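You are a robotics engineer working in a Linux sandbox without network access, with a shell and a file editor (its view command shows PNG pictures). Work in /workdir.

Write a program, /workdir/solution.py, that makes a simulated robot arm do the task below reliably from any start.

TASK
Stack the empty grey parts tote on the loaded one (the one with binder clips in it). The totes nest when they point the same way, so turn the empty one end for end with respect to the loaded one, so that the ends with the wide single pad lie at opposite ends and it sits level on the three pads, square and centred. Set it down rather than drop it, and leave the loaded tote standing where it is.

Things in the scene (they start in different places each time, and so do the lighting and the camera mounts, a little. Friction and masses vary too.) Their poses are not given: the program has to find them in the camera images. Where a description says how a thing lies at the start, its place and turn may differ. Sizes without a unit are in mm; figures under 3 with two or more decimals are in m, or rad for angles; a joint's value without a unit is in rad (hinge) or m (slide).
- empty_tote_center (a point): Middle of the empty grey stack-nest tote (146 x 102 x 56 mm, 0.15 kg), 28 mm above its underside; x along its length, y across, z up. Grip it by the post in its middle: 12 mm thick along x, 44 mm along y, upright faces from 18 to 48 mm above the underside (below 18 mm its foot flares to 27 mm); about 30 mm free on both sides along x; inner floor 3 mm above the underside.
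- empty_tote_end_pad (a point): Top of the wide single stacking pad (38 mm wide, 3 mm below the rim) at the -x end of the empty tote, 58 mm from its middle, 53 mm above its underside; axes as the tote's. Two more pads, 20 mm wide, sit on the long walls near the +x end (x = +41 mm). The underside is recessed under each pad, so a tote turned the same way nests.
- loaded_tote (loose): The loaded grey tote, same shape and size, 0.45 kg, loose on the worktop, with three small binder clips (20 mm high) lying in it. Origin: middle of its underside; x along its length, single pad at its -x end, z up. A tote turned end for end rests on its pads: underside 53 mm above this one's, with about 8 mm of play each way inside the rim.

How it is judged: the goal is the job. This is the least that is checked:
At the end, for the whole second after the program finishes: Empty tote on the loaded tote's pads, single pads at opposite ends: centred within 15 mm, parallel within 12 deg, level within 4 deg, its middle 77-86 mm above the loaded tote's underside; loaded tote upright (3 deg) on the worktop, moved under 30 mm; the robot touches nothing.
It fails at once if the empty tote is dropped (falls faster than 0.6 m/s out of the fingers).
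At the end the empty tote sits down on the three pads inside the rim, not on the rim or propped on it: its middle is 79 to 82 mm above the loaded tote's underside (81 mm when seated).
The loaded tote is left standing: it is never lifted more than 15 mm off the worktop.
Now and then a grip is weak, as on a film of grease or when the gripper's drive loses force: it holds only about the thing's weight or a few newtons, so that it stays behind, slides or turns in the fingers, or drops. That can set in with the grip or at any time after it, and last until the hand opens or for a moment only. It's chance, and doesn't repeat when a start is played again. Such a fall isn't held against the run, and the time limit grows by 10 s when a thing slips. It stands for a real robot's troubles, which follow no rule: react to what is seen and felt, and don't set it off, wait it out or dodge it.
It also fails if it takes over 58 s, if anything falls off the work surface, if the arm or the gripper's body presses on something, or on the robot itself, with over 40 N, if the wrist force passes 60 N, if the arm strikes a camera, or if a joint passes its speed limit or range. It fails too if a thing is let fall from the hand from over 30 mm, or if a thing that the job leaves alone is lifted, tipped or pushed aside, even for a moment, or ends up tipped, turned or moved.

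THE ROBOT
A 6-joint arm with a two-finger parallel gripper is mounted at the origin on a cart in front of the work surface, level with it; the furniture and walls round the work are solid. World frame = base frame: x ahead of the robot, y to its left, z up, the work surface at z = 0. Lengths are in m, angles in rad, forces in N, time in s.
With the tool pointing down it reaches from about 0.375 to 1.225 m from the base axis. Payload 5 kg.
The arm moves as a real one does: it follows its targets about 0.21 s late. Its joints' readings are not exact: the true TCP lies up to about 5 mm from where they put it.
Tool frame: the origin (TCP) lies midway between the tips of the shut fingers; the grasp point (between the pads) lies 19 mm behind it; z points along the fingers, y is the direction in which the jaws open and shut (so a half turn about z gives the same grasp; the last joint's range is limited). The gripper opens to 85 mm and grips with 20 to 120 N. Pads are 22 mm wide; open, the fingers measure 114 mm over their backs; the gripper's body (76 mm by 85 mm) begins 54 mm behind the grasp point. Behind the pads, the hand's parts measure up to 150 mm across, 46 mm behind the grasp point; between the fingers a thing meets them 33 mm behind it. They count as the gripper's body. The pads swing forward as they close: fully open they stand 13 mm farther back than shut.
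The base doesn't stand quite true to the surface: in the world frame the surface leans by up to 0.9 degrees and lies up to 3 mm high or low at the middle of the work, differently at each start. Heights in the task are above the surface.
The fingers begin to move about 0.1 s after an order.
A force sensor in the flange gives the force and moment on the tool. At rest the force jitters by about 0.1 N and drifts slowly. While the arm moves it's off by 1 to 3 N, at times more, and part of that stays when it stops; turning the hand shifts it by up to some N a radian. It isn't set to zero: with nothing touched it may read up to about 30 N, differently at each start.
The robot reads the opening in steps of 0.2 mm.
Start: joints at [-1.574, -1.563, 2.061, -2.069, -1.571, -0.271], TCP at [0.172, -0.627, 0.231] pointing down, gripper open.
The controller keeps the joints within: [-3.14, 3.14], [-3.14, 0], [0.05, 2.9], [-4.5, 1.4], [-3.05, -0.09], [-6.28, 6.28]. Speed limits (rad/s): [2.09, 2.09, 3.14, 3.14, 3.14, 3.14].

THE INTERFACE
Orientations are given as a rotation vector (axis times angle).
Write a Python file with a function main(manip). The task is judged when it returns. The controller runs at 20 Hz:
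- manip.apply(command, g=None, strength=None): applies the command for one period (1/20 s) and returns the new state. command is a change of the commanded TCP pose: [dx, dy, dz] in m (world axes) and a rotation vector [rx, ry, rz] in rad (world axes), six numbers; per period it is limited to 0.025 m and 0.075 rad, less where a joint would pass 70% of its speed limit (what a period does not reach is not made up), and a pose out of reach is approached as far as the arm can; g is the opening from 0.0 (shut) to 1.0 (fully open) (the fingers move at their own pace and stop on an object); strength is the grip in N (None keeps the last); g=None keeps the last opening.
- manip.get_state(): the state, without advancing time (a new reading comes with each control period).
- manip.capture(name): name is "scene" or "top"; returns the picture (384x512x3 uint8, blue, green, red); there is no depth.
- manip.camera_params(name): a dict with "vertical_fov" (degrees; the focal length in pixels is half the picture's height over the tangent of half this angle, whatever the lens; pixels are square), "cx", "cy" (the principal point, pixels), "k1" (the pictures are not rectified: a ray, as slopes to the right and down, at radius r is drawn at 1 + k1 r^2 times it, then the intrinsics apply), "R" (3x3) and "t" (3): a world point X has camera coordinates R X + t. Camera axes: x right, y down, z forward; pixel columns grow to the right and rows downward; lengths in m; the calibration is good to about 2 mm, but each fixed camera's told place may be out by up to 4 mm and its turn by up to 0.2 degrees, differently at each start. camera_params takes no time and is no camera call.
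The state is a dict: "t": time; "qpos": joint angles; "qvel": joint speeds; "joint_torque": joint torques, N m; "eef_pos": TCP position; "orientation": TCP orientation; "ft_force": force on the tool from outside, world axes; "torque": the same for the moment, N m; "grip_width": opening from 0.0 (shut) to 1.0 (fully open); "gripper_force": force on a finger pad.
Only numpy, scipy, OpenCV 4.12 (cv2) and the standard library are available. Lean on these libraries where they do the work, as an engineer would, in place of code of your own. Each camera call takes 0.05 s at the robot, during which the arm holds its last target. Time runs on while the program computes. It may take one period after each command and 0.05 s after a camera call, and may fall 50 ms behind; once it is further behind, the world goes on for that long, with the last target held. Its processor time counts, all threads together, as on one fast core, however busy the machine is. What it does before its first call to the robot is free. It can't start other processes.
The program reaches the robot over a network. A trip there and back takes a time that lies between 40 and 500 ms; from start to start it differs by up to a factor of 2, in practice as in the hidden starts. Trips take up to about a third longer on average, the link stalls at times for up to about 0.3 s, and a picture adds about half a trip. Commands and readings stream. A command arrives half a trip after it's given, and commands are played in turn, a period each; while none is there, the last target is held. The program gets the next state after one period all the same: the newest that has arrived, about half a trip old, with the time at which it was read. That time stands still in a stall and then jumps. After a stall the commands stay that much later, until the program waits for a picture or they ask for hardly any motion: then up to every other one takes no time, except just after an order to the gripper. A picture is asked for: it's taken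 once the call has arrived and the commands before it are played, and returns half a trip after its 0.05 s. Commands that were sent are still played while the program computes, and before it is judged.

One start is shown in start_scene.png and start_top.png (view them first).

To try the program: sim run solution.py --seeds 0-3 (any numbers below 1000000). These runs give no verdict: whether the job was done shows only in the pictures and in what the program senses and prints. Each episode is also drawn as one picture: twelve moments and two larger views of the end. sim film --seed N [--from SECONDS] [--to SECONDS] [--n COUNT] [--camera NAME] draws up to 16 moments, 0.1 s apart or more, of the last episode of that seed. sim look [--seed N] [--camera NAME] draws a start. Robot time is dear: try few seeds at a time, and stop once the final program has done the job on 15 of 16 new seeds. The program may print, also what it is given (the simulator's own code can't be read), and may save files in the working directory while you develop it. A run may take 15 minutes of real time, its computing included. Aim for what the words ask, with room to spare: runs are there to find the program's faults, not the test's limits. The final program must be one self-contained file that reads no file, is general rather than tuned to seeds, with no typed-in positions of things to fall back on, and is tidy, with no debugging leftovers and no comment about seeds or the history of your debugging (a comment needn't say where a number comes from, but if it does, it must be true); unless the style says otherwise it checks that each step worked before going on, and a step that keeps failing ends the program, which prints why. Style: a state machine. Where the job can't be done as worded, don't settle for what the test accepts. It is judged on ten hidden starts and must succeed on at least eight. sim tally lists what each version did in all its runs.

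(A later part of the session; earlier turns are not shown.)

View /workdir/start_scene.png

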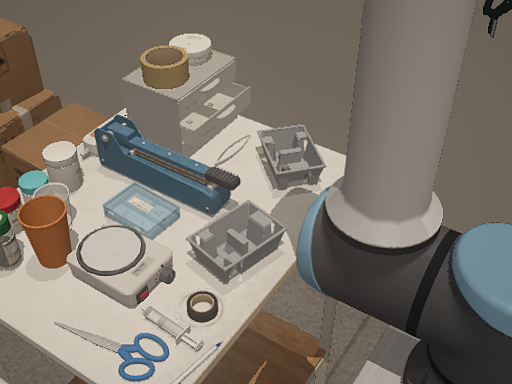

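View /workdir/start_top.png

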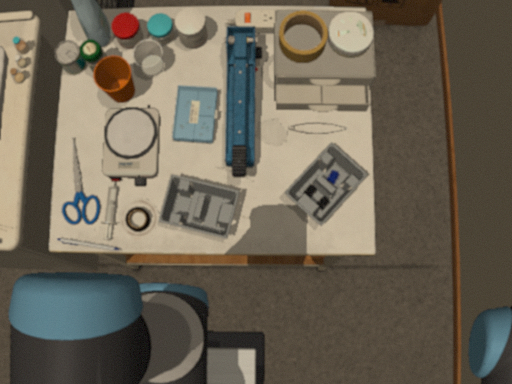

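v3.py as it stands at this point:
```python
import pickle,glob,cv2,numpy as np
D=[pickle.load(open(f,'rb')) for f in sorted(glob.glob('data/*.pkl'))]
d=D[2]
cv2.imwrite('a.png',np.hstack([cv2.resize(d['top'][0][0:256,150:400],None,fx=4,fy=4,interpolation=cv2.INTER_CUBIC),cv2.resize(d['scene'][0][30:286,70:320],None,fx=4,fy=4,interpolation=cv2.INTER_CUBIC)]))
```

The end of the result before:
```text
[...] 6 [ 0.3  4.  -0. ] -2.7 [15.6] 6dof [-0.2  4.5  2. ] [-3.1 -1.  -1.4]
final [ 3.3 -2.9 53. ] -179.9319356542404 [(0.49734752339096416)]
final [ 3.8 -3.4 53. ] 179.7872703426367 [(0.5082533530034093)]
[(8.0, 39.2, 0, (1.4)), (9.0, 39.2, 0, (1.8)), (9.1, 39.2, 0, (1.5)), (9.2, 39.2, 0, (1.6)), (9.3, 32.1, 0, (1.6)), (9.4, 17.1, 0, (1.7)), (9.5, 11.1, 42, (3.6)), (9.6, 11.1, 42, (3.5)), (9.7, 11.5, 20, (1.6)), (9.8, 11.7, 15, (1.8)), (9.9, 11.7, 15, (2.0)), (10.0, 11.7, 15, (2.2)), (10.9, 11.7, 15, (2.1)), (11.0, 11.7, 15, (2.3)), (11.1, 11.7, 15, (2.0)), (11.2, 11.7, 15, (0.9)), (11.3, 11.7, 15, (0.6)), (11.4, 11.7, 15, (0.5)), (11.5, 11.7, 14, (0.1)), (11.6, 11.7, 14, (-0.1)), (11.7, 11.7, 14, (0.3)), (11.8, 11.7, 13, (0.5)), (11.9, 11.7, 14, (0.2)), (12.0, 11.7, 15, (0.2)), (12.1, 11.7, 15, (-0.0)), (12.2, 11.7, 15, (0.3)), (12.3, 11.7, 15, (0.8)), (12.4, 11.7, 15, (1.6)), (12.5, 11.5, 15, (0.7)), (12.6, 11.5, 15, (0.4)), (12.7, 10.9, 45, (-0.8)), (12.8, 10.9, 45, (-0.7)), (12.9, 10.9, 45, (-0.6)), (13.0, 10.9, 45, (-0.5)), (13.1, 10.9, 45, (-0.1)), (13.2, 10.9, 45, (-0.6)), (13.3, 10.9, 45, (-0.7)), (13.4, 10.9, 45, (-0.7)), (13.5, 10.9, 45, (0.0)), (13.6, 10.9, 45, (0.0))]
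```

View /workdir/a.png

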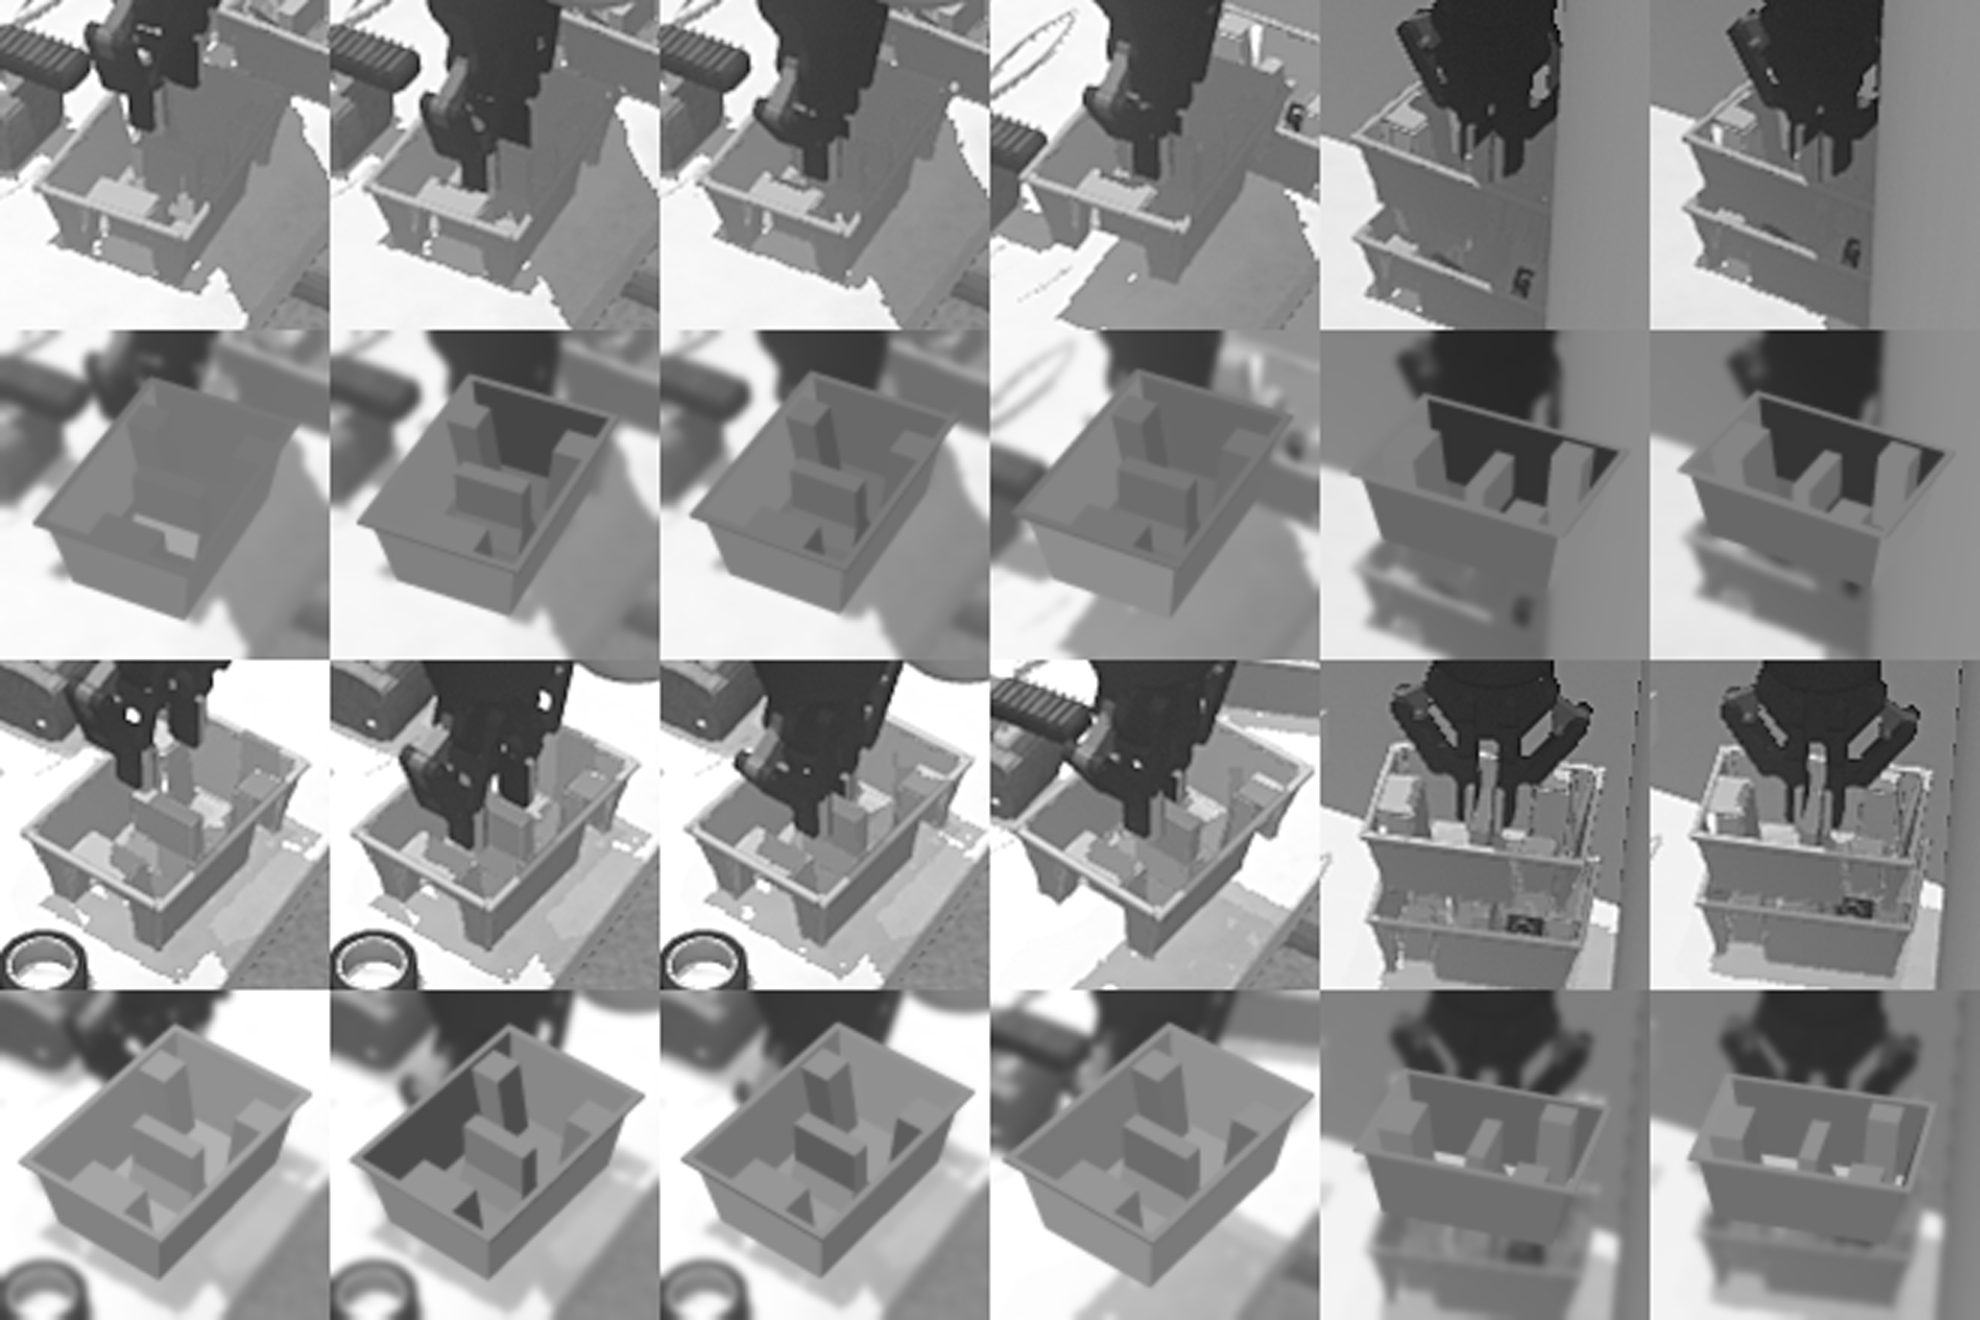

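```bash
cd /workdir; cat > solution.py <<'E'
"""Stack the empty tote, turned end for end, on the loaded one.

The totes are found by comparing a rendered model with both camera pictures. The arm
hides the tote it holds, so each placement is measured afterwards, with the arm parked,
and the tote is picked up again if it is not seated and centred.

    LOOK -> APPROACH -> GRASP -> LIFT -> CARRY -> SET_DOWN -> RELEASE -> PARK -> LOOK

A weak grip in LIFT leads to PUT_BACK, a lost tote or a collision to RELEASE.
"""
from collections import Counter, namedtuple
from enum import Enum, auto

import cv2
import numpy as np
from scipy import ndimage
from scipy.spatial.transform import Rotation

cv2.setNumThreads(1)

UP = np.array([0.0, 0.0, 1.0])

# Tote, in its own frame (origin in the middle of the underside).
HALF_LENGTH, HALF_WIDTH, RIM_HEIGHT = 0.073, 0.051, 0.056
PAD_HEIGHT = 0.053
FINGERTIPS = 0.026 * UP           # TCP when the post is gripped
LANDMARK = 0.050 * UP             # amid the rim, pads and post top, which the cameras see best

# The bag sealer's lever sticks out beyond its body, a little above the totes' rims.
LEVER_OVERHANG, LEVER_HALF_WIDTH, LEVER_LENGTH = 0.038, 0.015, 0.30
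LEVER_MARGIN = 0.012

# Handling.
PERIOD = 0.05
FULL_OPENING, ENTRY_OPENING = 0.085, 0.039
POST_WIDTHS = (0.008, 0.016)
CARRY_GRIP, SET_DOWN_GRIP = 40.0, 20.0
CARRY_HEIGHT = 0.080              # underside of the held tote above the worktop
TRAVEL_HEIGHT = 0.16              # TCP of the empty hand
SEAT_FORCE, COLLISION_FORCE = 10.0, 12.0
MAX_TILT = np.radians(55)

# Offset (m), turn and tilt (deg) of the upper tote: aimed for, and still inside the rim.
CENTRED = (0.004, 2.0, 2.0)
SEATED = (0.0065, 3.0, 2.0)

TIME_LIMIT, SLIP_ALLOWANCE = 58.0, 10.0
MAX_FAILURES = 4


# ---------------------------------------------------------------- geometry

class Pose(namedtuple("Pose", "R p")):
    """Rotation matrix and position in the world."""

    def point(self, local):
        return local @ self.R.T + self.p

    def shifted(self, offset):
        return Pose(self.R, self.p + offset)

    def nudged(self, step):
        """Moved by step[:3] and turned by step[3:] about the tote's landmark."""
        R = rotation(step[3:]) @ self.R
        return Pose(R, self.point(LANDMARK) + step[:3] - R @ LANDMARK)

    @property
    def yaw(self):
        return np.arctan2(self.R[1, 0], self.R[0, 0])

    @property
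    def tilt(self):
        return np.arccos(np.clip(self.R[2, 2], -1, 1))


def rotation(rotvec):
    return Rotation.from_rotvec(rotvec).as_matrix()


def turn_between(R_from, R_to):
    return Rotation.from_matrix(R_to @ R_from.T).as_rotvec()


def rectangle(x0, x1, y0, y1, z):
    return np.array([[x0, y0, z], [x1, y0, z], [x1, y1, z], [x0, y1, z]], float)


def centred(x, y, z):
    return rectangle(-x, x, -y, y, z)


def outline(tote):
    """The rim seen from straight above."""
    return tote.point(centred(HALF_LENGTH, HALF_WIDTH, RIM_HEIGHT))[:, :2]


def gap(a, b):
    """Widest separation of two convex polygons along an edge normal; negative if they overlap."""
    edges = np.vstack([np.roll(a, 1, 0) - a, np.roll(b, 1, 0) - b])
    normals = edges[:, ::-1] * [1, -1] / np.linalg.norm(edges, axis=1, keepdims=True)
    a, b = a @ normals.T, b @ normals.T
    return np.maximum(a.min(0) - b.max(0), b.min(0) - a.max(0)).max()


# ---------------------------------------------------------------- tote model and cameras

TOP_FACE, FLOOR_FACE = 1, 2


def build_tote_model():
    """Quads, their normals, shade labels (one per way of facing) and drawing layers."""
    faces = []

    def band(low, high, labels, layer):
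        for i, label in enumerate(labels):
            j = (i + 1) % 4
            faces.append(([low[i], low[j], high[j], high[i]], label, layer))

    upright = (7, 8, 9, 10)
    floor, rim_inside, rim_outside = centred(57, 36, 3), centred(68.5, 46.5, 56), centred(73, 51, 56)
    faces.append((floor, FLOOR_FACE, 0))
    band(rim_inside, floor, (3, 4, 5, 6), 0)
    band(centred(13, 22, 3), centred(6, 22, 18), (7, 11, 9, 12), 1)
    post_and_pads = (
        (centred(6, 22, 18), centred(6, 22, 48)),
        (rectangle(-57, -38.5, -19, 19, 3), rectangle(-67.5, -45, -19, 19, 53)),
        (rectangle(30.5, 51.5, 19.5, 36, 3), rectangle(30.5, 51.5, 26, 45.5, 53)),
        (rectangle(30.5, 51.5, -36, -19.5, 3), rectangle(30.5, 51.5, -45.5, -26, 53)))
    for low, high in post_and_pads:
        band(low, high, upright, 2)
        faces.append((high, TOP_FACE, 3))
    band(centred(58, 37, 0), centred(67.5, 45.5, 54), (13, 14, 15, 16), 4)
    band(centred(73, 51, 54), rim_outside, upright, 5)
    band(rim_outside, rim_inside, [TOP_FACE] * 4, 6)

    quads, labels, layers = map(np.array, zip(*faces))
    normals = np.cross(quads[:, 2] - quads[:, 0], quads[:, 3] - quads[:, 1])
    return quads / 1000, normals, labels, layers


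QUADS, NORMALS, LABELS, LAYERS = build_tote_model()
SUPERSAMPLE = 4


class Camera:
    def __init__(self, params, blur):
        focal = 192 / np.tan(np.radians(params["vertical_fov"]) / 2)
        self.K = np.array([[focal, 0, params["cx"]], [0, focal, params["cy"]], [0, 0, 1]])
        self.k1 = params["k1"]
        self.R = np.array(params["R"])
        self.origin = -self.R.T @ params["t"]
        self.blur = blur

    def load(self, picture):
        self.colour = picture
        self.grey = picture.mean(-1, dtype=np.float32)
        log = np.log(self.grey + 10)
        self.detail = np.clip(log - smooth(log, 3), -0.15, 0.15)

    def project(self, points):
        local = (points - self.origin) @ self.R.T
        slope = local[..., :2] / local[..., 2:]
        slope = slope * (1 + self.k1 * (slope ** 2).sum(-1, keepdims=True))
        return slope * self.K[0, 0] + self.K[:2, 2]

    def unproject(self, pixels, z):
        """World points at height z seen at the pixels."""
        pixels = np.array(pixels, float).reshape(-1, 1, 2)
        slope = cv2.undistortPoints(pixels, self.K, np.array([self.k1, 0, 0, 0]))[:, 0]
        rays = np.c_[slope, np.ones(len(slope))] @ self.R
        return np.squeeze(self.origin + rays * (z - self.origin[2]) / rays[:, 2:])

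    def window(self, low, high):
        """(x, y, width, height) of the pixels from low to high, cut to the picture."""
        size = np.array(self.grey.shape[::-1])
        low = np.clip(low, 0, size - 10).astype(int)
        return np.r_[low, np.clip(high, low + 10, size).astype(int) - low]

    def render(self, tote, box, scale=SUPERSAMPLE):
        """Shade labels of the tote within the box; 0 is background."""
        to_eye = (self.origin - tote.p) @ tote.R - QUADS.mean(1)
        order = np.lexsort((-np.linalg.norm(to_eye, axis=1), LAYERS))
        order = order[(to_eye * NORMALS).sum(1)[order] > 0]
        corners = (self.project(tote.point(QUADS[order])) - box[:2] + 0.5) * scale - 0.5
        labels = np.zeros((box[3] * scale, box[2] * scale), np.uint8)
        for quad, label in zip(np.round(corners * 16).astype(np.int32), LABELS[order].tolist()):
            cv2.fillConvexPoly(labels, quad, label, cv2.LINE_8, 4)
        return labels


def smooth(image, sigma):
    return cv2.GaussianBlur(image, (0, 0), sigma)


def crop(image, box):
    return image[box[1]:box[1] + box[3], box[0]:box[0] + box[2]]


def shrink(image, box):
    return cv2.resize(image, tuple(box[2:]), interpolation=cv2.INTER_AREA).astype(np.float32)


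# ---------------------------------------------------------------- pose from pictures

class Match:
    """The model, shaded to suit, laid over one picture. `cover` is a tote that hides part of it."""

    def __init__(self, camera, tote, extra_blur=0.0, cover=None):
        self.camera = camera
        corners = camera.project(tote.point(QUADS.reshape(-1, 3)))
        self.box = box = camera.window(corners.min(0) - 8, corners.max(0) + 9)
        self.blur = np.hypot(camera.blur, extra_blur)
        self.seen = seen = crop(camera.grey, box)
        if extra_blur:
            seen = smooth(seen, extra_blur)

        labels = camera.render(tote, box)
        present = np.union1d(labels[::3, ::3], [0, TOP_FACE])[1:]
        shares = np.stack([self.share(labels, label) for label in present], -1)
        self.inside = inside = shares.sum(-1)
        outside = (inside < 0.03).astype(np.float32)
        self.background = smooth(seen * outside, 1 + self.blur) / (smooth(outside, 1 + self.blur) + 1e-6)
        self.mask = inside > 0.3
        if cover is not None:
            self.mask &= ndimage.distance_transform_edt(camera.render(cover, box, 1) == 0) > 1.5

        A, y = shares[self.mask], (seen - self.background * (1 - inside))[self.mask]
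        level = np.median(seen[self.mask] if len(y) else seen)
        self.noise = 0.08 * level + 1
        self.weight = inside[self.mask] ** 2
        for _ in range(3):
            weighted = A.T * self.weight
            shades = np.linalg.solve(weighted @ A + 0.5 * np.eye(len(present)), weighted @ y + 0.5 * level)
            self.residual = (y - A @ shades) / self.noise
            self.weight = inside[self.mask] ** 2 / (1 + self.residual ** 2)
        self.shades = np.zeros(256, np.uint8)
        self.shades[present] = np.clip(shades, 0, 255)
        self.expected = shares @ shades + self.background * (1 - inside)

    def share(self, labels, label):
        return smooth(shrink(cv2.compare(labels, int(label), cv2.CMP_EQ), self.box), self.blur) / 255

    def predict(self, tote):
        labels = self.camera.render(tote, self.box)
        image = smooth(shrink(cv2.LUT(labels, self.shades), self.box), self.blur)
        return (image + self.share(labels, 0) * self.background)[self.mask] / self.noise

    def quality(self):
        """Correlation of the fine detail of model and picture."""
        core = self.mask & (self.inside > 0.9)
        if core.sum() < 50:
            return 0.0
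        a, b = (np.clip(im - smooth(im, 2.5), -self.noise, self.noise)[core] for im in (self.seen, self.expected))
        return float(a @ b / (np.linalg.norm(a) * np.linalg.norm(b) + 1e-6))


FLAT, FREE = [0, 1, 5], [0, 1, 2, 3, 4, 5]
PROBE = np.array([0.001] * 3 + [0.02] * 3)


def refine(cameras, tote, freedoms, blurs=(2, 1, 1, 0, 0, 0, 0), cover=None):
    """Robust Gauss-Newton fit of the pose, coarse to fine."""
    for blur in blurs:
        rows, residuals = [], []
        for camera in cameras:
            match = Match(camera, tote, blur, cover)
            slopes = [(match.predict(tote.nudged(d)) - match.predict(tote.nudged(-d))) / 2
                      for d in np.diag(PROBE)[freedoms]]
            root = np.sqrt(match.weight)
            rows.append((slopes * root).T)
            residuals.append(match.residual * root)
        J = np.vstack(rows)
        step = np.zeros(6)
        step[freedoms] = np.linalg.solve(J.T @ J + 0.1 * np.eye(len(freedoms)), J.T @ np.concatenate(residuals))
        tote = tote.nudged(np.clip(1.3 * step, -5, 5) * PROBE)
    return tote


def quality(cameras, tote, cover=None):
    return np.mean([Match(camera, tote, cover=cover).quality() for camera in cameras])


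def likeness(camera, tote, box):
    """For each pixel of the box, how much the picture looks like this tote with its landmark there."""
    frame = np.r_[np.round(camera.project(tote.point(LANDMARK))).astype(int) - 56, 113, 113]
    labels = camera.render(tote, frame, 2)
    bright = shrink(np.float32(labels == TOP_FACE), frame)
    dark = shrink(np.float32(labels > FLOOR_FACE), frame)
    bright, dark = bright * smooth(dark, 2), dark * smooth(bright, 2)
    kernel = bright / (bright.sum() + 1e-6) - dark / (dark.sum() + 1e-6)
    padded = cv2.copyMakeBorder(camera.detail, 56, 56, 56, 56, cv2.BORDER_CONSTANT)
    return cv2.matchTemplate(crop(padded, box + [0, 0, 112, 112]), kernel, cv2.TM_CCORR)


def search(camera, rotations, landmark, radius, count):
    """The likeliest poses among the rotations, within radius pixels of the landmark and at its height."""
    centre = camera.project(landmark)
    box = camera.window(centre - radius, centre + radius + 1)
    scores = np.stack([likeness(camera, Pose(R, landmark - R @ LANDMARK), box) for R in rotations])
    best, which = scores.max(0), scores.argmax(0)
    found = []
    for _ in range(count):
        x, y = cv2.minMaxLoc(best)[3]
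        R = rotations[which[y, x]]
        found.append(Pose(R, camera.unproject(box[:2] + (x, y), landmark[2]) - R @ LANDMARK))
        cv2.circle(best, (x, y), 4, -1, -1)
    return found


class Failure(Exception):
    """A step did not work."""


class Vision:
    """Keeps the poses of the two totes and of the sealer's lever."""

    def __init__(self, manip):
        self.manip = manip
        self.top = Camera(manip.camera_params("top"), blur=1.0)
        self.scene = Camera(manip.camera_params("scene"), blur=0.5)
        self.both = (self.top, self.scene)
        self.empty = self.loaded = self.lever = None

    def look(self):
        self.top.load(self.manip.capture("top"))
        self.scene.load(self.manip.capture("scene"))
        if self.empty is None:
            self.survey()
        else:
            self.track()

    def survey(self):
        """Find both totes standing on the worktop."""
        middle = self.top.unproject(self.top.K[:2, 2], LANDMARK[2])
        yaws = [rotation(yaw * UP) for yaw in np.radians(np.arange(0, 360, 6))]
        guesses = search(self.top, yaws, middle, 200, 8)
        fits = [refine([self.top], guess, FLAT, (1, 1, 0)) for guess in guesses]
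        fits.sort(key=lambda tote: -quality([self.top], tote))
        pair = [fits[0]] + [tote for tote in fits if gap(outline(tote), outline(fits[0])) > -0.01][:1]
        if len(pair) < 2 or quality([self.top], pair[1]) < 0.5:
            raise Failure("two totes were not found in the top picture")
        pair = sorted((refine([self.top], tote, FLAT, (0, 0, 0)) for tote in pair), key=self.clip_share)

        empty = search(self.scene, [pair[0].R], pair[0].point(LANDMARK), 12, 1)[0]
        empty = refine([self.scene], empty, FLAT)
        loaded = refine([self.scene], pair[1].shifted(empty.p - pair[0].p), FLAT)
        if np.linalg.norm((loaded.p - empty.p) - (pair[1].p - pair[0].p)) > 0.009:
            raise Failure("the cameras disagree about the totes")
        self.empty, self.loaded = self.reconcile(pair, (empty, loaded))
        self.lever = self.find_lever()

    def clip_share(self, tote):
        """Share of the tote's floor covered by something black or blue."""
        box = Match(self.top, tote).box
        labels, red = self.top.render(tote, box, 1), crop(self.top.colour, box)[..., 2]
        return np.mean(red[labels == FLOOR_FACE] < 0.35 * np.median(red[labels == TOP_FACE]))

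    def reconcile(self, from_top, from_scene):
        """Triangulate both totes, moving the cameras as little as makes their rays meet."""
        ray_error, height_error, mount_errors = 0.0005, 0.0025, (0.0035, 0.003)
        tote_part, camera_part = np.eye(12).reshape(2, 2, 3, 12)
        rows, values = [], []
        for c, (camera, totes) in enumerate(zip(self.both, (from_top, from_scene))):
            rows.append(camera_part[c] / mount_errors[c])
            values.append(np.zeros(3))
            for k, tote in enumerate(totes):
                ray = tote.point(LANDMARK) - camera.origin
                across = np.eye(3) - np.outer(ray, ray) / (ray @ ray)
                rows.append(across @ (tote_part[k] - camera_part[c]) / ray_error)
                values.append(across @ tote.p / ray_error)
        rows.append(tote_part[:, 2] / height_error)
        values.append(np.zeros(2))
        solution = np.linalg.lstsq(np.vstack(rows), np.concatenate(values), rcond=None)[0]
        places, corrections = solution.reshape(2, 2, 3)
        for camera, correction in zip(self.both, corrections):
            camera.origin = camera.origin + correction
        return [Pose(rotation(turn_between(a.R, b.R) / 2) @ a.R, p)
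                for a, b, p in zip(from_top, from_scene, places)]

    def find_lever(self):
        """Outline of the sealer's lever and the direction it points in; None if there is no sealer."""
        blue, green, red = cv2.split(smooth(self.top.colour.astype(np.float32), 1))
        teal = (blue > 1.5 * red + 5) & (green > 1.3 * red + 5)
        regions, count = ndimage.label(ndimage.binary_closing(teal, iterations=2))
        for index in range(1, count + 1):
            pixels = np.argwhere(regions == index)[:, ::-1]
            if len(pixels) < 1000:
                continue
            points = self.top.unproject(pixels, 0.0)[:, :2]
            middle, size, angle = cv2.minAreaRect(points.astype(np.float32))
            if max(size) < 0.2 or min(size) > 0.09:
                continue
            angle = np.radians(angle + 90 * (size[1] > size[0]))
            along = np.array([np.cos(angle), np.sin(angle)])
            along *= -np.sign(along @ middle)
            tip = middle + along * (max(size) / 2 + LEVER_OVERHANG)
            shape = rectangle(-LEVER_LENGTH, 0, -LEVER_HALF_WIDTH, LEVER_HALF_WIDTH, 0)[:, :2]
            return tip + shape @ np.array([along, along[::-1] * [-1, 1]]), np.r_[along, 0]
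        return None

    def track(self):
        """Find the empty tote near where it was let go, then see if the loaded one has moved."""
        empty = refine(self.both, self.empty, FREE, (2, 2, 1, 1, 0, 0, 0))
        if quality([self.top], empty) < 0.75:
            empty = max((empty, self.find_fallen()), key=lambda tote: quality(self.both, tote))
        if quality([self.top], empty) < 0.55:
            raise Failure("the empty tote is not to be seen open side up")
        self.empty = empty
        moved = refine(self.both, self.loaded, FLAT, cover=empty)
        if quality(self.both, moved, empty) > quality(self.both, self.loaded, empty) + 0.08:
            self.loaded = moved

    def find_fallen(self):
        """Search over place, turn and lean in the top picture, and over height in the scene picture."""
        leans = [np.zeros(3)] + [lean * np.array([np.cos(a), np.sin(a), 0])
                                 for lean in (0.35, 0.7) for a in np.arange(8) * np.pi / 4]
        yaws = self.empty.yaw + np.radians(np.arange(-64, 65, 8))
        landmark = np.r_[self.empty.p[:2], 0.08]
        fits = []
        for lean in leans:
            rotations = [rotation(lean) @ rotation(yaw * UP) for yaw in yaws]
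            fits += [self.at_best_height(guess) for guess in search(self.top, rotations, landmark, 55, 2)]
        for keep, blurs in ((8, (2, 2, 1, 1)), (2, (1, 1, 0, 0, 0, 0))):
            fits.sort(key=lambda tote: -quality(self.both, tote))
            fits = [refine(self.both, tote, FREE, blurs) for tote in fits[:keep]]
        return max(fits, key=lambda tote: quality(self.both, tote))

    def at_best_height(self, tote):
        """Slide the tote along the top camera's ray to where the scene camera sees it."""
        pixel = self.top.project(tote.point(LANDMARK))
        marks = np.array([self.top.unproject(pixel, z) for z in np.arange(0.044, 0.125, 0.002)])
        pixels = self.scene.project(marks)
        box = self.scene.window(pixels.min(0) - 2, pixels.max(0) + 3)
        scores = ndimage.map_coordinates(likeness(self.scene, tote, box), (pixels - box[:2]).T[::-1], order=1)
        return Pose(tote.R, marks[scores.argmax()] - tote.R @ LANDMARK)


# ---------------------------------------------------------------- arm

class Arm:
    """Streams smooth moves. A guard is called every period and may raise a Failure."""

    def __init__(self, manip):
        self.manip = manip
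        self.state = manip.get_state()
        self.target = self.measured

    @property
    def measured(self):
        return Pose(rotation(self.state["orientation"]), np.array(self.state["eef_pos"]))

    @property
    def width(self):
        return self.state["grip_width"] * FULL_OPENING

    def step(self, pose, opening=None, strength=None):
        command = np.r_[pose.p - self.target.p, turn_between(self.target.R, pose.R)]
        self.state = self.manip.apply(command, None if opening is None else opening / FULL_OPENING, strength)
        self.target = pose

    def follow(self, points, speed, R=None, guard=None):
        """Along the points at a mean speed, starting and stopping gently and turning to R on the way."""
        start = self.target
        points = np.vstack([start.p, points])
        distance = np.r_[0, np.cumsum(np.linalg.norm(np.diff(points, axis=0), axis=1))]
        turn = np.zeros(3) if R is None else turn_between(start.R, R)
        duration = max(distance[-1] / speed, np.linalg.norm(turn) / 0.9, 0.25)
        for share in (1 - np.cos(np.linspace(0, np.pi, int(duration / PERIOD) + 2)[1:])) / 2:
            p = np.array([np.interp(share * distance[-1], distance, axis) for axis in points.T])
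            self.step(Pose(rotation(share * turn) @ start.R, p))
            if guard:
                guard()

    def move(self, pose, speed, guard=None):
        self.follow([pose.p], speed, pose.R, guard)

    def wait(self, done, timeout, guard=None):
        for _ in range(int(timeout / PERIOD)):
            if done():
                return True
            self.step(self.target)
            if guard:
                guard()
        return done()

    def settle(self, guard=None, tolerance=0.0015):
        def arrived():
            pose = self.measured
            return (np.linalg.norm(pose.p - self.target.p) < tolerance
                    and np.linalg.norm(turn_between(pose.R, self.target.R)) < 7 * tolerance)

        if not self.wait(arrived, 1.5, guard):
            self.target = self.measured
            raise Failure("the arm did not reach its target")

    def force_meter(self):
        """A function giving the force along the fingers, from now on, that pushes the hand back."""
        back, zero = -self.target.R[:, 2], np.array(self.state["ft_force"])
        return lambda: (self.state["ft_force"] - zero) @ back


# ---------------------------------------------------------------- the job

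class State(Enum):
    LOOK = auto()
    APPROACH = auto()
    GRASP = auto()
    LIFT = auto()
    PUT_BACK = auto()
    CARRY = auto()
    SET_DOWN = auto()
    RELEASE = auto()
    PARK = auto()
    DONE = auto()


class WeakGrip(Failure):
    """The pads no longer press as hard as ordered."""


class Job:
    def __init__(self, manip):
        self.manip = manip
        self.arm = Arm(manip)
        self.vision = Vision(manip)
        self.parked = self.arm.target
        self.deadline = TIME_LIMIT
        self.bias = np.zeros(3)       # the arm's coordinates less the cameras'
        self.flip = None              # the hand's rotation in the tote's frame
        self.lift_foot = None         # where the hand goes to put the tote back
        self.released_at = None       # the TCP at the last set-down

    def run(self):
        state, failures = State.LOOK, Counter()
        while state is not State.DONE:
            try:
                state = getattr(self, state.name.lower())()
            except Failure as failure:
                self.report(f"{state.name} failed: {failure}")
                failures[state] += 1
                if failures[state] >= MAX_FAILURES:
                    self.report(f"giving up: {state.name} keeps failing")
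                    return
                state = self.recovery(state, failure)

    @staticmethod
    def recovery(state, failure):
        if isinstance(failure, WeakGrip):
            return State.GRASP if state is State.GRASP else State.PUT_BACK
        return state if state in (State.LOOK, State.PARK) else State.RELEASE

    def report(self, text):
        print(f"{self.arm.state['t']:5.1f} s  {text}")

    # -- what the hand and the tote have to do with each other

    def hand_for(self, tote):
        return Pose(tote.R @ self.flip, tote.point(FINGERTIPS) + self.bias)

    def tote_in(self, hand):
        R = hand.R @ self.flip.T
        return Pose(R, hand.p - self.bias - R @ FINGERTIPS)

    def goal(self):
        loaded = self.vision.loaded
        return Pose(loaded.R @ rotation(np.pi * UP), loaded.point(PAD_HEIGHT * UP))

    def check_held(self):
        if self.arm.width < POST_WIDTHS[0]:
            self.deadline = TIME_LIMIT + SLIP_ALLOWANCE
            raise Failure("the tote slipped out of the fingers")
        self.vision.empty = self.tote_in(self.arm.measured)

    def check_firm(self):
        self.check_held()
        if self.arm.state["gripper_force"] < 0.55 * CARRY_GRIP:
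            raise WeakGrip(f"the grip fell to {self.arm.state['gripper_force']:.0f} N")

    def lever_gap(self, tote):
        return gap(outline(tote), self.vision.lever[0]) if self.vision.lever else np.inf

    def way_out(self, tote):
        """The shortest level shift that takes the tote from under the lever and spares the loaded one."""
        if self.lever_gap(tote) >= LEVER_MARGIN:
            return np.zeros(3)
        loaded = outline(self.vision.loaded)
        room = min(gap(outline(tote), loaded), 0.004)
        directions = [rotation(a * UP) @ self.vision.lever[1] for a in np.radians([0, 25, -25, 50, -50, 80, -80])]
        for distance in np.arange(0.002, 0.08, 0.002):
            for direction in directions:
                moved = tote.shifted(distance * direction)
                if self.lever_gap(moved) >= LEVER_MARGIN and gap(outline(moved), loaded) >= room:
                    return distance * direction
        raise Failure("no way out from under the sealer's lever")

    def route(self, tote, end):
        """Places of the tote on its way to `end`, swerving round the tip of the lever."""
        line = np.linspace(tote.p, end, 40)
        if not self.vision.lever:
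            return line
        away = self.vision.lever[1]
        swerve = [next((s for s in np.arange(0, 0.1, 0.002)
                        if self.lever_gap(Pose(tote.R, p + s * away)) >= LEVER_MARGIN - 0.002), 0.1) for p in line]
        swerve = ndimage.uniform_filter1d(ndimage.maximum_filter1d(swerve, 7), 7)
        return np.vstack([line + np.outer(swerve, away), end])

    # -- states

    def look(self):
        self.vision.look()
        self.arm.state = self.manip.get_state()
        empty, goal = self.vision.empty, self.goal()
        if self.released_at is not None:
            # The jaws centred the post along the tote, which shows the bias in that direction.
            miss, along = self.released_at - empty.point(FINGERTIPS), goal.R[:, 0]
            if np.linalg.norm(miss[:2]) < 0.018 and empty.tilt < 0.1:
                self.bias = along * (miss @ along)
            self.released_at = None

        offset = (empty.point(LANDMARK) - goal.point(LANDMARK)) @ goal.R
        turn = np.degrees(turn_between(goal.R, empty.R))
        errors = np.array([np.abs(offset[:2]).max(), abs(turn[2]), np.hypot(*turn[:2])])
        self.report(f"tote is {np.round(offset * 1000, 1)} mm from its seat, "
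                    f"turned {turn[2]:.1f} deg, tilted {errors[2]:.1f} deg")
        time_left = self.deadline - self.arm.state["t"]
        if abs(offset[2]) < 0.003 and all(errors < (CENTRED if time_left > 25 else SEATED)):
            self.report("done: the tote is seated on the pads")
            return State.DONE
        if time_left < (11 if errors[0] < 0.03 and errors[1] < 20 else 14):
            self.report("giving up: the tote is not seated and there is no time for another try")
            return State.DONE
        if empty.tilt > MAX_TILT:
            raise Failure("the tote leans too far to be gripped by its post")
        return State.APPROACH

    def approach(self):
        arm, vision = self.arm, self.vision
        if vision.empty.tilt < np.radians(2):
            vision.empty = vision.empty.nudged(np.r_[0, 0, 0, np.cross(vision.empty.R[:, 2], UP)])
        jaws_along_x = np.array([[0, 1, 0], [1, 0, 0], [0, 0, -1]])
        self.flip = min((jaws_along_x, jaws_along_x * [-1, -1, 1]),
                        key=lambda flip: np.linalg.norm(turn_between(arm.target.R, vision.empty.R @ flip)))
        grasp = self.hand_for(vision.empty)
        above = grasp.shifted(0.045 * vision.empty.R[:, 2])
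        high = grasp.shifted(0.060 * vision.empty.R[:, 2]).p
        high[2] = max(high[2], TRAVEL_HEIGHT)

        arm.step(arm.target, ENTRY_OPENING, CARRY_GRIP)
        arm.follow([high], 0.3, grasp.R)
        arm.move(above, 0.15)
        arm.settle(tolerance=0.003)
        push = arm.force_meter()

        def guard():
            if push() > COLLISION_FORCE:
                raise Failure("the hand met something on the way to the post")

        arm.move(grasp, 0.06, guard)
        arm.settle(guard)
        return State.GRASP

    def grasp(self):
        arm = self.arm
        if arm.width < POST_WIDTHS[1]:
            self.open_hand()
        arm.step(arm.target, 0.0, CARRY_GRIP)
        arm.wait(lambda: arm.state["gripper_force"] > 0.7 * CARRY_GRIP, 1.3)
        if not POST_WIDTHS[0] < arm.width < POST_WIDTHS[1]:
            raise Failure(f"the fingers stopped at {arm.width * 1000:.1f} mm, not on the post")
        self.check_firm()
        return State.LIFT

    def lift(self):
        arm, tote = self.arm, self.vision.empty
        shift = self.way_out(tote) if tote.p[2] < 0.035 else np.zeros(3)
        lowest = tote.point(QUADS.reshape(-1, 3))[:, 2].min()
        start, push = arm.target, arm.force_meter()

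        def guard():
            self.check_firm()
            if push() < -COLLISION_FORCE:
                raise Failure("the tote caught on something")

        self.lift_foot = start
        if shift.any():
            arm.move(start.shifted(0.006 * UP), 0.03, guard)
            arm.move(arm.target.shifted(shift), 0.05, guard)
            self.lift_foot = start.shifted(shift)
        rise = max(self.vision.loaded.p[2] + CARRY_HEIGHT - lowest, 0.01)
        arm.move(self.lift_foot.shifted(rise * UP), 0.08, guard)
        arm.settle(guard, tolerance=0.01)
        return State.CARRY

    def put_back(self):
        foot = np.r_[self.arm.target.p[:2], self.lift_foot.p[2]]
        self.lower_to(foot, 0.04)
        return State.RELEASE

    def carry(self):
        arm, goal = self.arm, self.goal()
        end = goal.p + (CARRY_HEIGHT - PAD_HEIGHT) * UP
        tote = self.tote_in(arm.target)
        if tote.tilt > 0.1:
            tote = Pose(rotation(tote.yaw * UP), np.r_[tote.p[:2], end[2]])
            arm.move(self.hand_for(tote), 0.08, self.check_held)
        arm.follow([self.hand_for(Pose(tote.R, p)).p for p in self.route(tote, end)], 0.16, guard=self.check_held)
        arm.move(self.hand_for(Pose(goal.R, end)), 0.05, self.check_held)
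        arm.settle(self.check_held)
        return State.SET_DOWN

    def set_down(self):
        self.lower_to(self.hand_for(self.goal()).p, 0.015)
        self.released_at = self.arm.target.p
        return State.RELEASE

    def lower_to(self, seat, speed):
        """Lower the tote until it bears on something, expected with the TCP at `seat`.

        The grip is eased so that the tote can level itself, and slides if it is pressed hard.
        Near the seat the target leads the arm by little, which bounds the force whatever the delay.
        """
        arm = self.arm
        arm.step(arm.target, strength=SET_DOWN_GRIP)
        push = arm.force_meter()
        while push() < SEAT_FORCE and arm.measured.p[2] > seat[2] - 0.007:
            self.check_held()
            if arm.state["t"] > self.deadline - 2:
                raise Failure("time ran out")
            z = arm.target.p[2]
            if z > seat[2] + 0.003:
                z = max(z - speed * PERIOD, seat[2] + 0.002)
            else:
                z = min(z, max(z - 0.006 * PERIOD, arm.measured.p[2] - 0.002))
            arm.step(Pose(arm.target.R, np.r_[seat[:2], z]))
        self.report(f"set down {(arm.measured.p[2] - seat[2]) * 1000:+.1f} mm from the expected height, "
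                    f"pressing {push():.0f} N")
        arm.step(Pose(arm.target.R, np.r_[seat[:2], arm.measured.p[2]]))
        arm.wait(lambda: push() < SEAT_FORCE / 2, 0.6)

    def open_hand(self):
        self.arm.step(self.arm.target, ENTRY_OPENING)
        if not self.arm.wait(lambda: self.arm.width > ENTRY_OPENING - 0.004, 1.5):
            raise Failure("the fingers did not open")

    def release(self):
        arm = self.arm
        if arm.width > POST_WIDTHS[0]:
            self.open_hand()
        clear = arm.target.p - 0.04 * arm.target.R[:, 2]
        arm.follow([clear, np.r_[clear[:2], max(clear[2], TRAVEL_HEIGHT)]], 0.12)
        return State.PARK

    def park(self):
        self.arm.follow([self.parked.p], 0.3, self.parked.R)
        self.arm.settle(tolerance=0.02)
        return State.LOOK


def main(manip):
    Job(manip).run()
E
cat > off.py <<'E'
import pickle,glob,time,sys,numpy as np,cv2
import solution as S
np.set_printoptions(precision=2,suppress=True,linewidth=170)
class F:
    def __init__(s,P,ims): s.P=P; s.ims=list(ims)
    def camera_params(s,n): return s.P[n]
    def capture(s,n): return s.ims.pop(0)
def starts():
    for f in sorted(glob.glob('data/*.pkl')):
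        d=pickle.load(open(f,'rb')); yield f,F({'top':d['top_p'],'scene':d['scene_p']},[d['top'][0],d['scene'][0]])
    for f in sorted(glob.glob('log/*.pkl')):
        L=pickle.load(open(f,'rb')); yield f,F(L['P'],[i for _,i,_ in L['I'][:2]+L['I'][-2:]])
if __name__=='__main__':
  for f,m in starts():
    v=S.Vision(m); t=time.time()
    try: v.look()
    except S.Failure as e: print(f,e); continue
    t=time.time()-t
    print(f,round(t,2),*[f"{q.p*1000} {np.degrees(q.yaw):.0f} q{S.quality([v.top],q):.2f},{S.quality([v.scene],q):.2f} c{v.clip_share(q):.2f}|" for q in (v.empty,v.loaded)],v.lever and v.lever[0][1:3].mean(0)*1000)
E
OMP_NUM_THREADS=1 python3 off.py
```

```text
data/0_52927.pkl 0.57 [462.28 -22.03   0.14] 127 q0.62,0.66 c0.01| [ 458.87 -244.32   -2.08] 7 q0.59,0.64 c0.22| [ 501.22 -122.58]
data/1_15023.pkl 0.54 [ 444.06 -132.01   -0.32] -68 q0.85,0.75 c0.00| [ 458.25 -321.84   -0.51] 17 q0.70,0.74 c0.20| [ 500.22 -125.17]
data/2_17370.pkl 0.5 [ 435.36 -129.39    0.69] -86 q0.81,0.82 c0.00| [ 435.52 -299.12   -1.01] -3 q0.71,0.70 c0.19| [ 498.5  -126.24]
data/3_20770.pkl 0.48 [ 443.66 -127.43    0.88] 83 q0.81,0.82 c0.00| [ 484.04 -314.72   -0.78] -18 q0.73,0.81 c0.20| [ 499.02 -118.98]
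data/4_60911.pkl 0.53 [ 429.36 -120.36    0.1 ] -99 q0.83,0.81 c0.00| [ 445.06 -303.01    1.12] 169 q0.77,0.80 c0.19| [ 499.42 -124.83]
data/5_49474.pkl 0.51 [435.1  -86.26   0.8 ] 73 q0.85,0.82 c0.00| [ 458.99 -295.96   -0.61] 95 q0.71,0.83 c0.20| [ 503.03 -124.3 ]
data/6_34921.pkl 0.47 [ 443.04 -100.42    0.7 ] 103 q0.80,0.80 c0.00| [ 468.48 -255.11   -1.32] -165 q0.73,0.68 c0.20| [ 498.66 -126.35]
data/7_2097.pkl 0.49 [424.07 -52.28   1.  ] -95 q0.83,0.81 c0.00| [ 471.71 -316.7    -0.45] 19 q0.70,0.78 c0.10| [ 510.32 -123.74]
log/0.pkl 0.53 [ 435.37 -129.41    0.68] -86 q0.81,0.82 c0.00| [ 435.52 -299.13   -0.99] -3 q0.71,0.70 c0.18| [ 498.49 -126.06]
log/1.pkl 0.5 [424.07 -52.29   0.89] -95 q0.83,0.81 c0.00| [ 471.59 -316.42   -0.31] 19 q0.71,0.77 c0.08| [ 510.46 -124.54]
```

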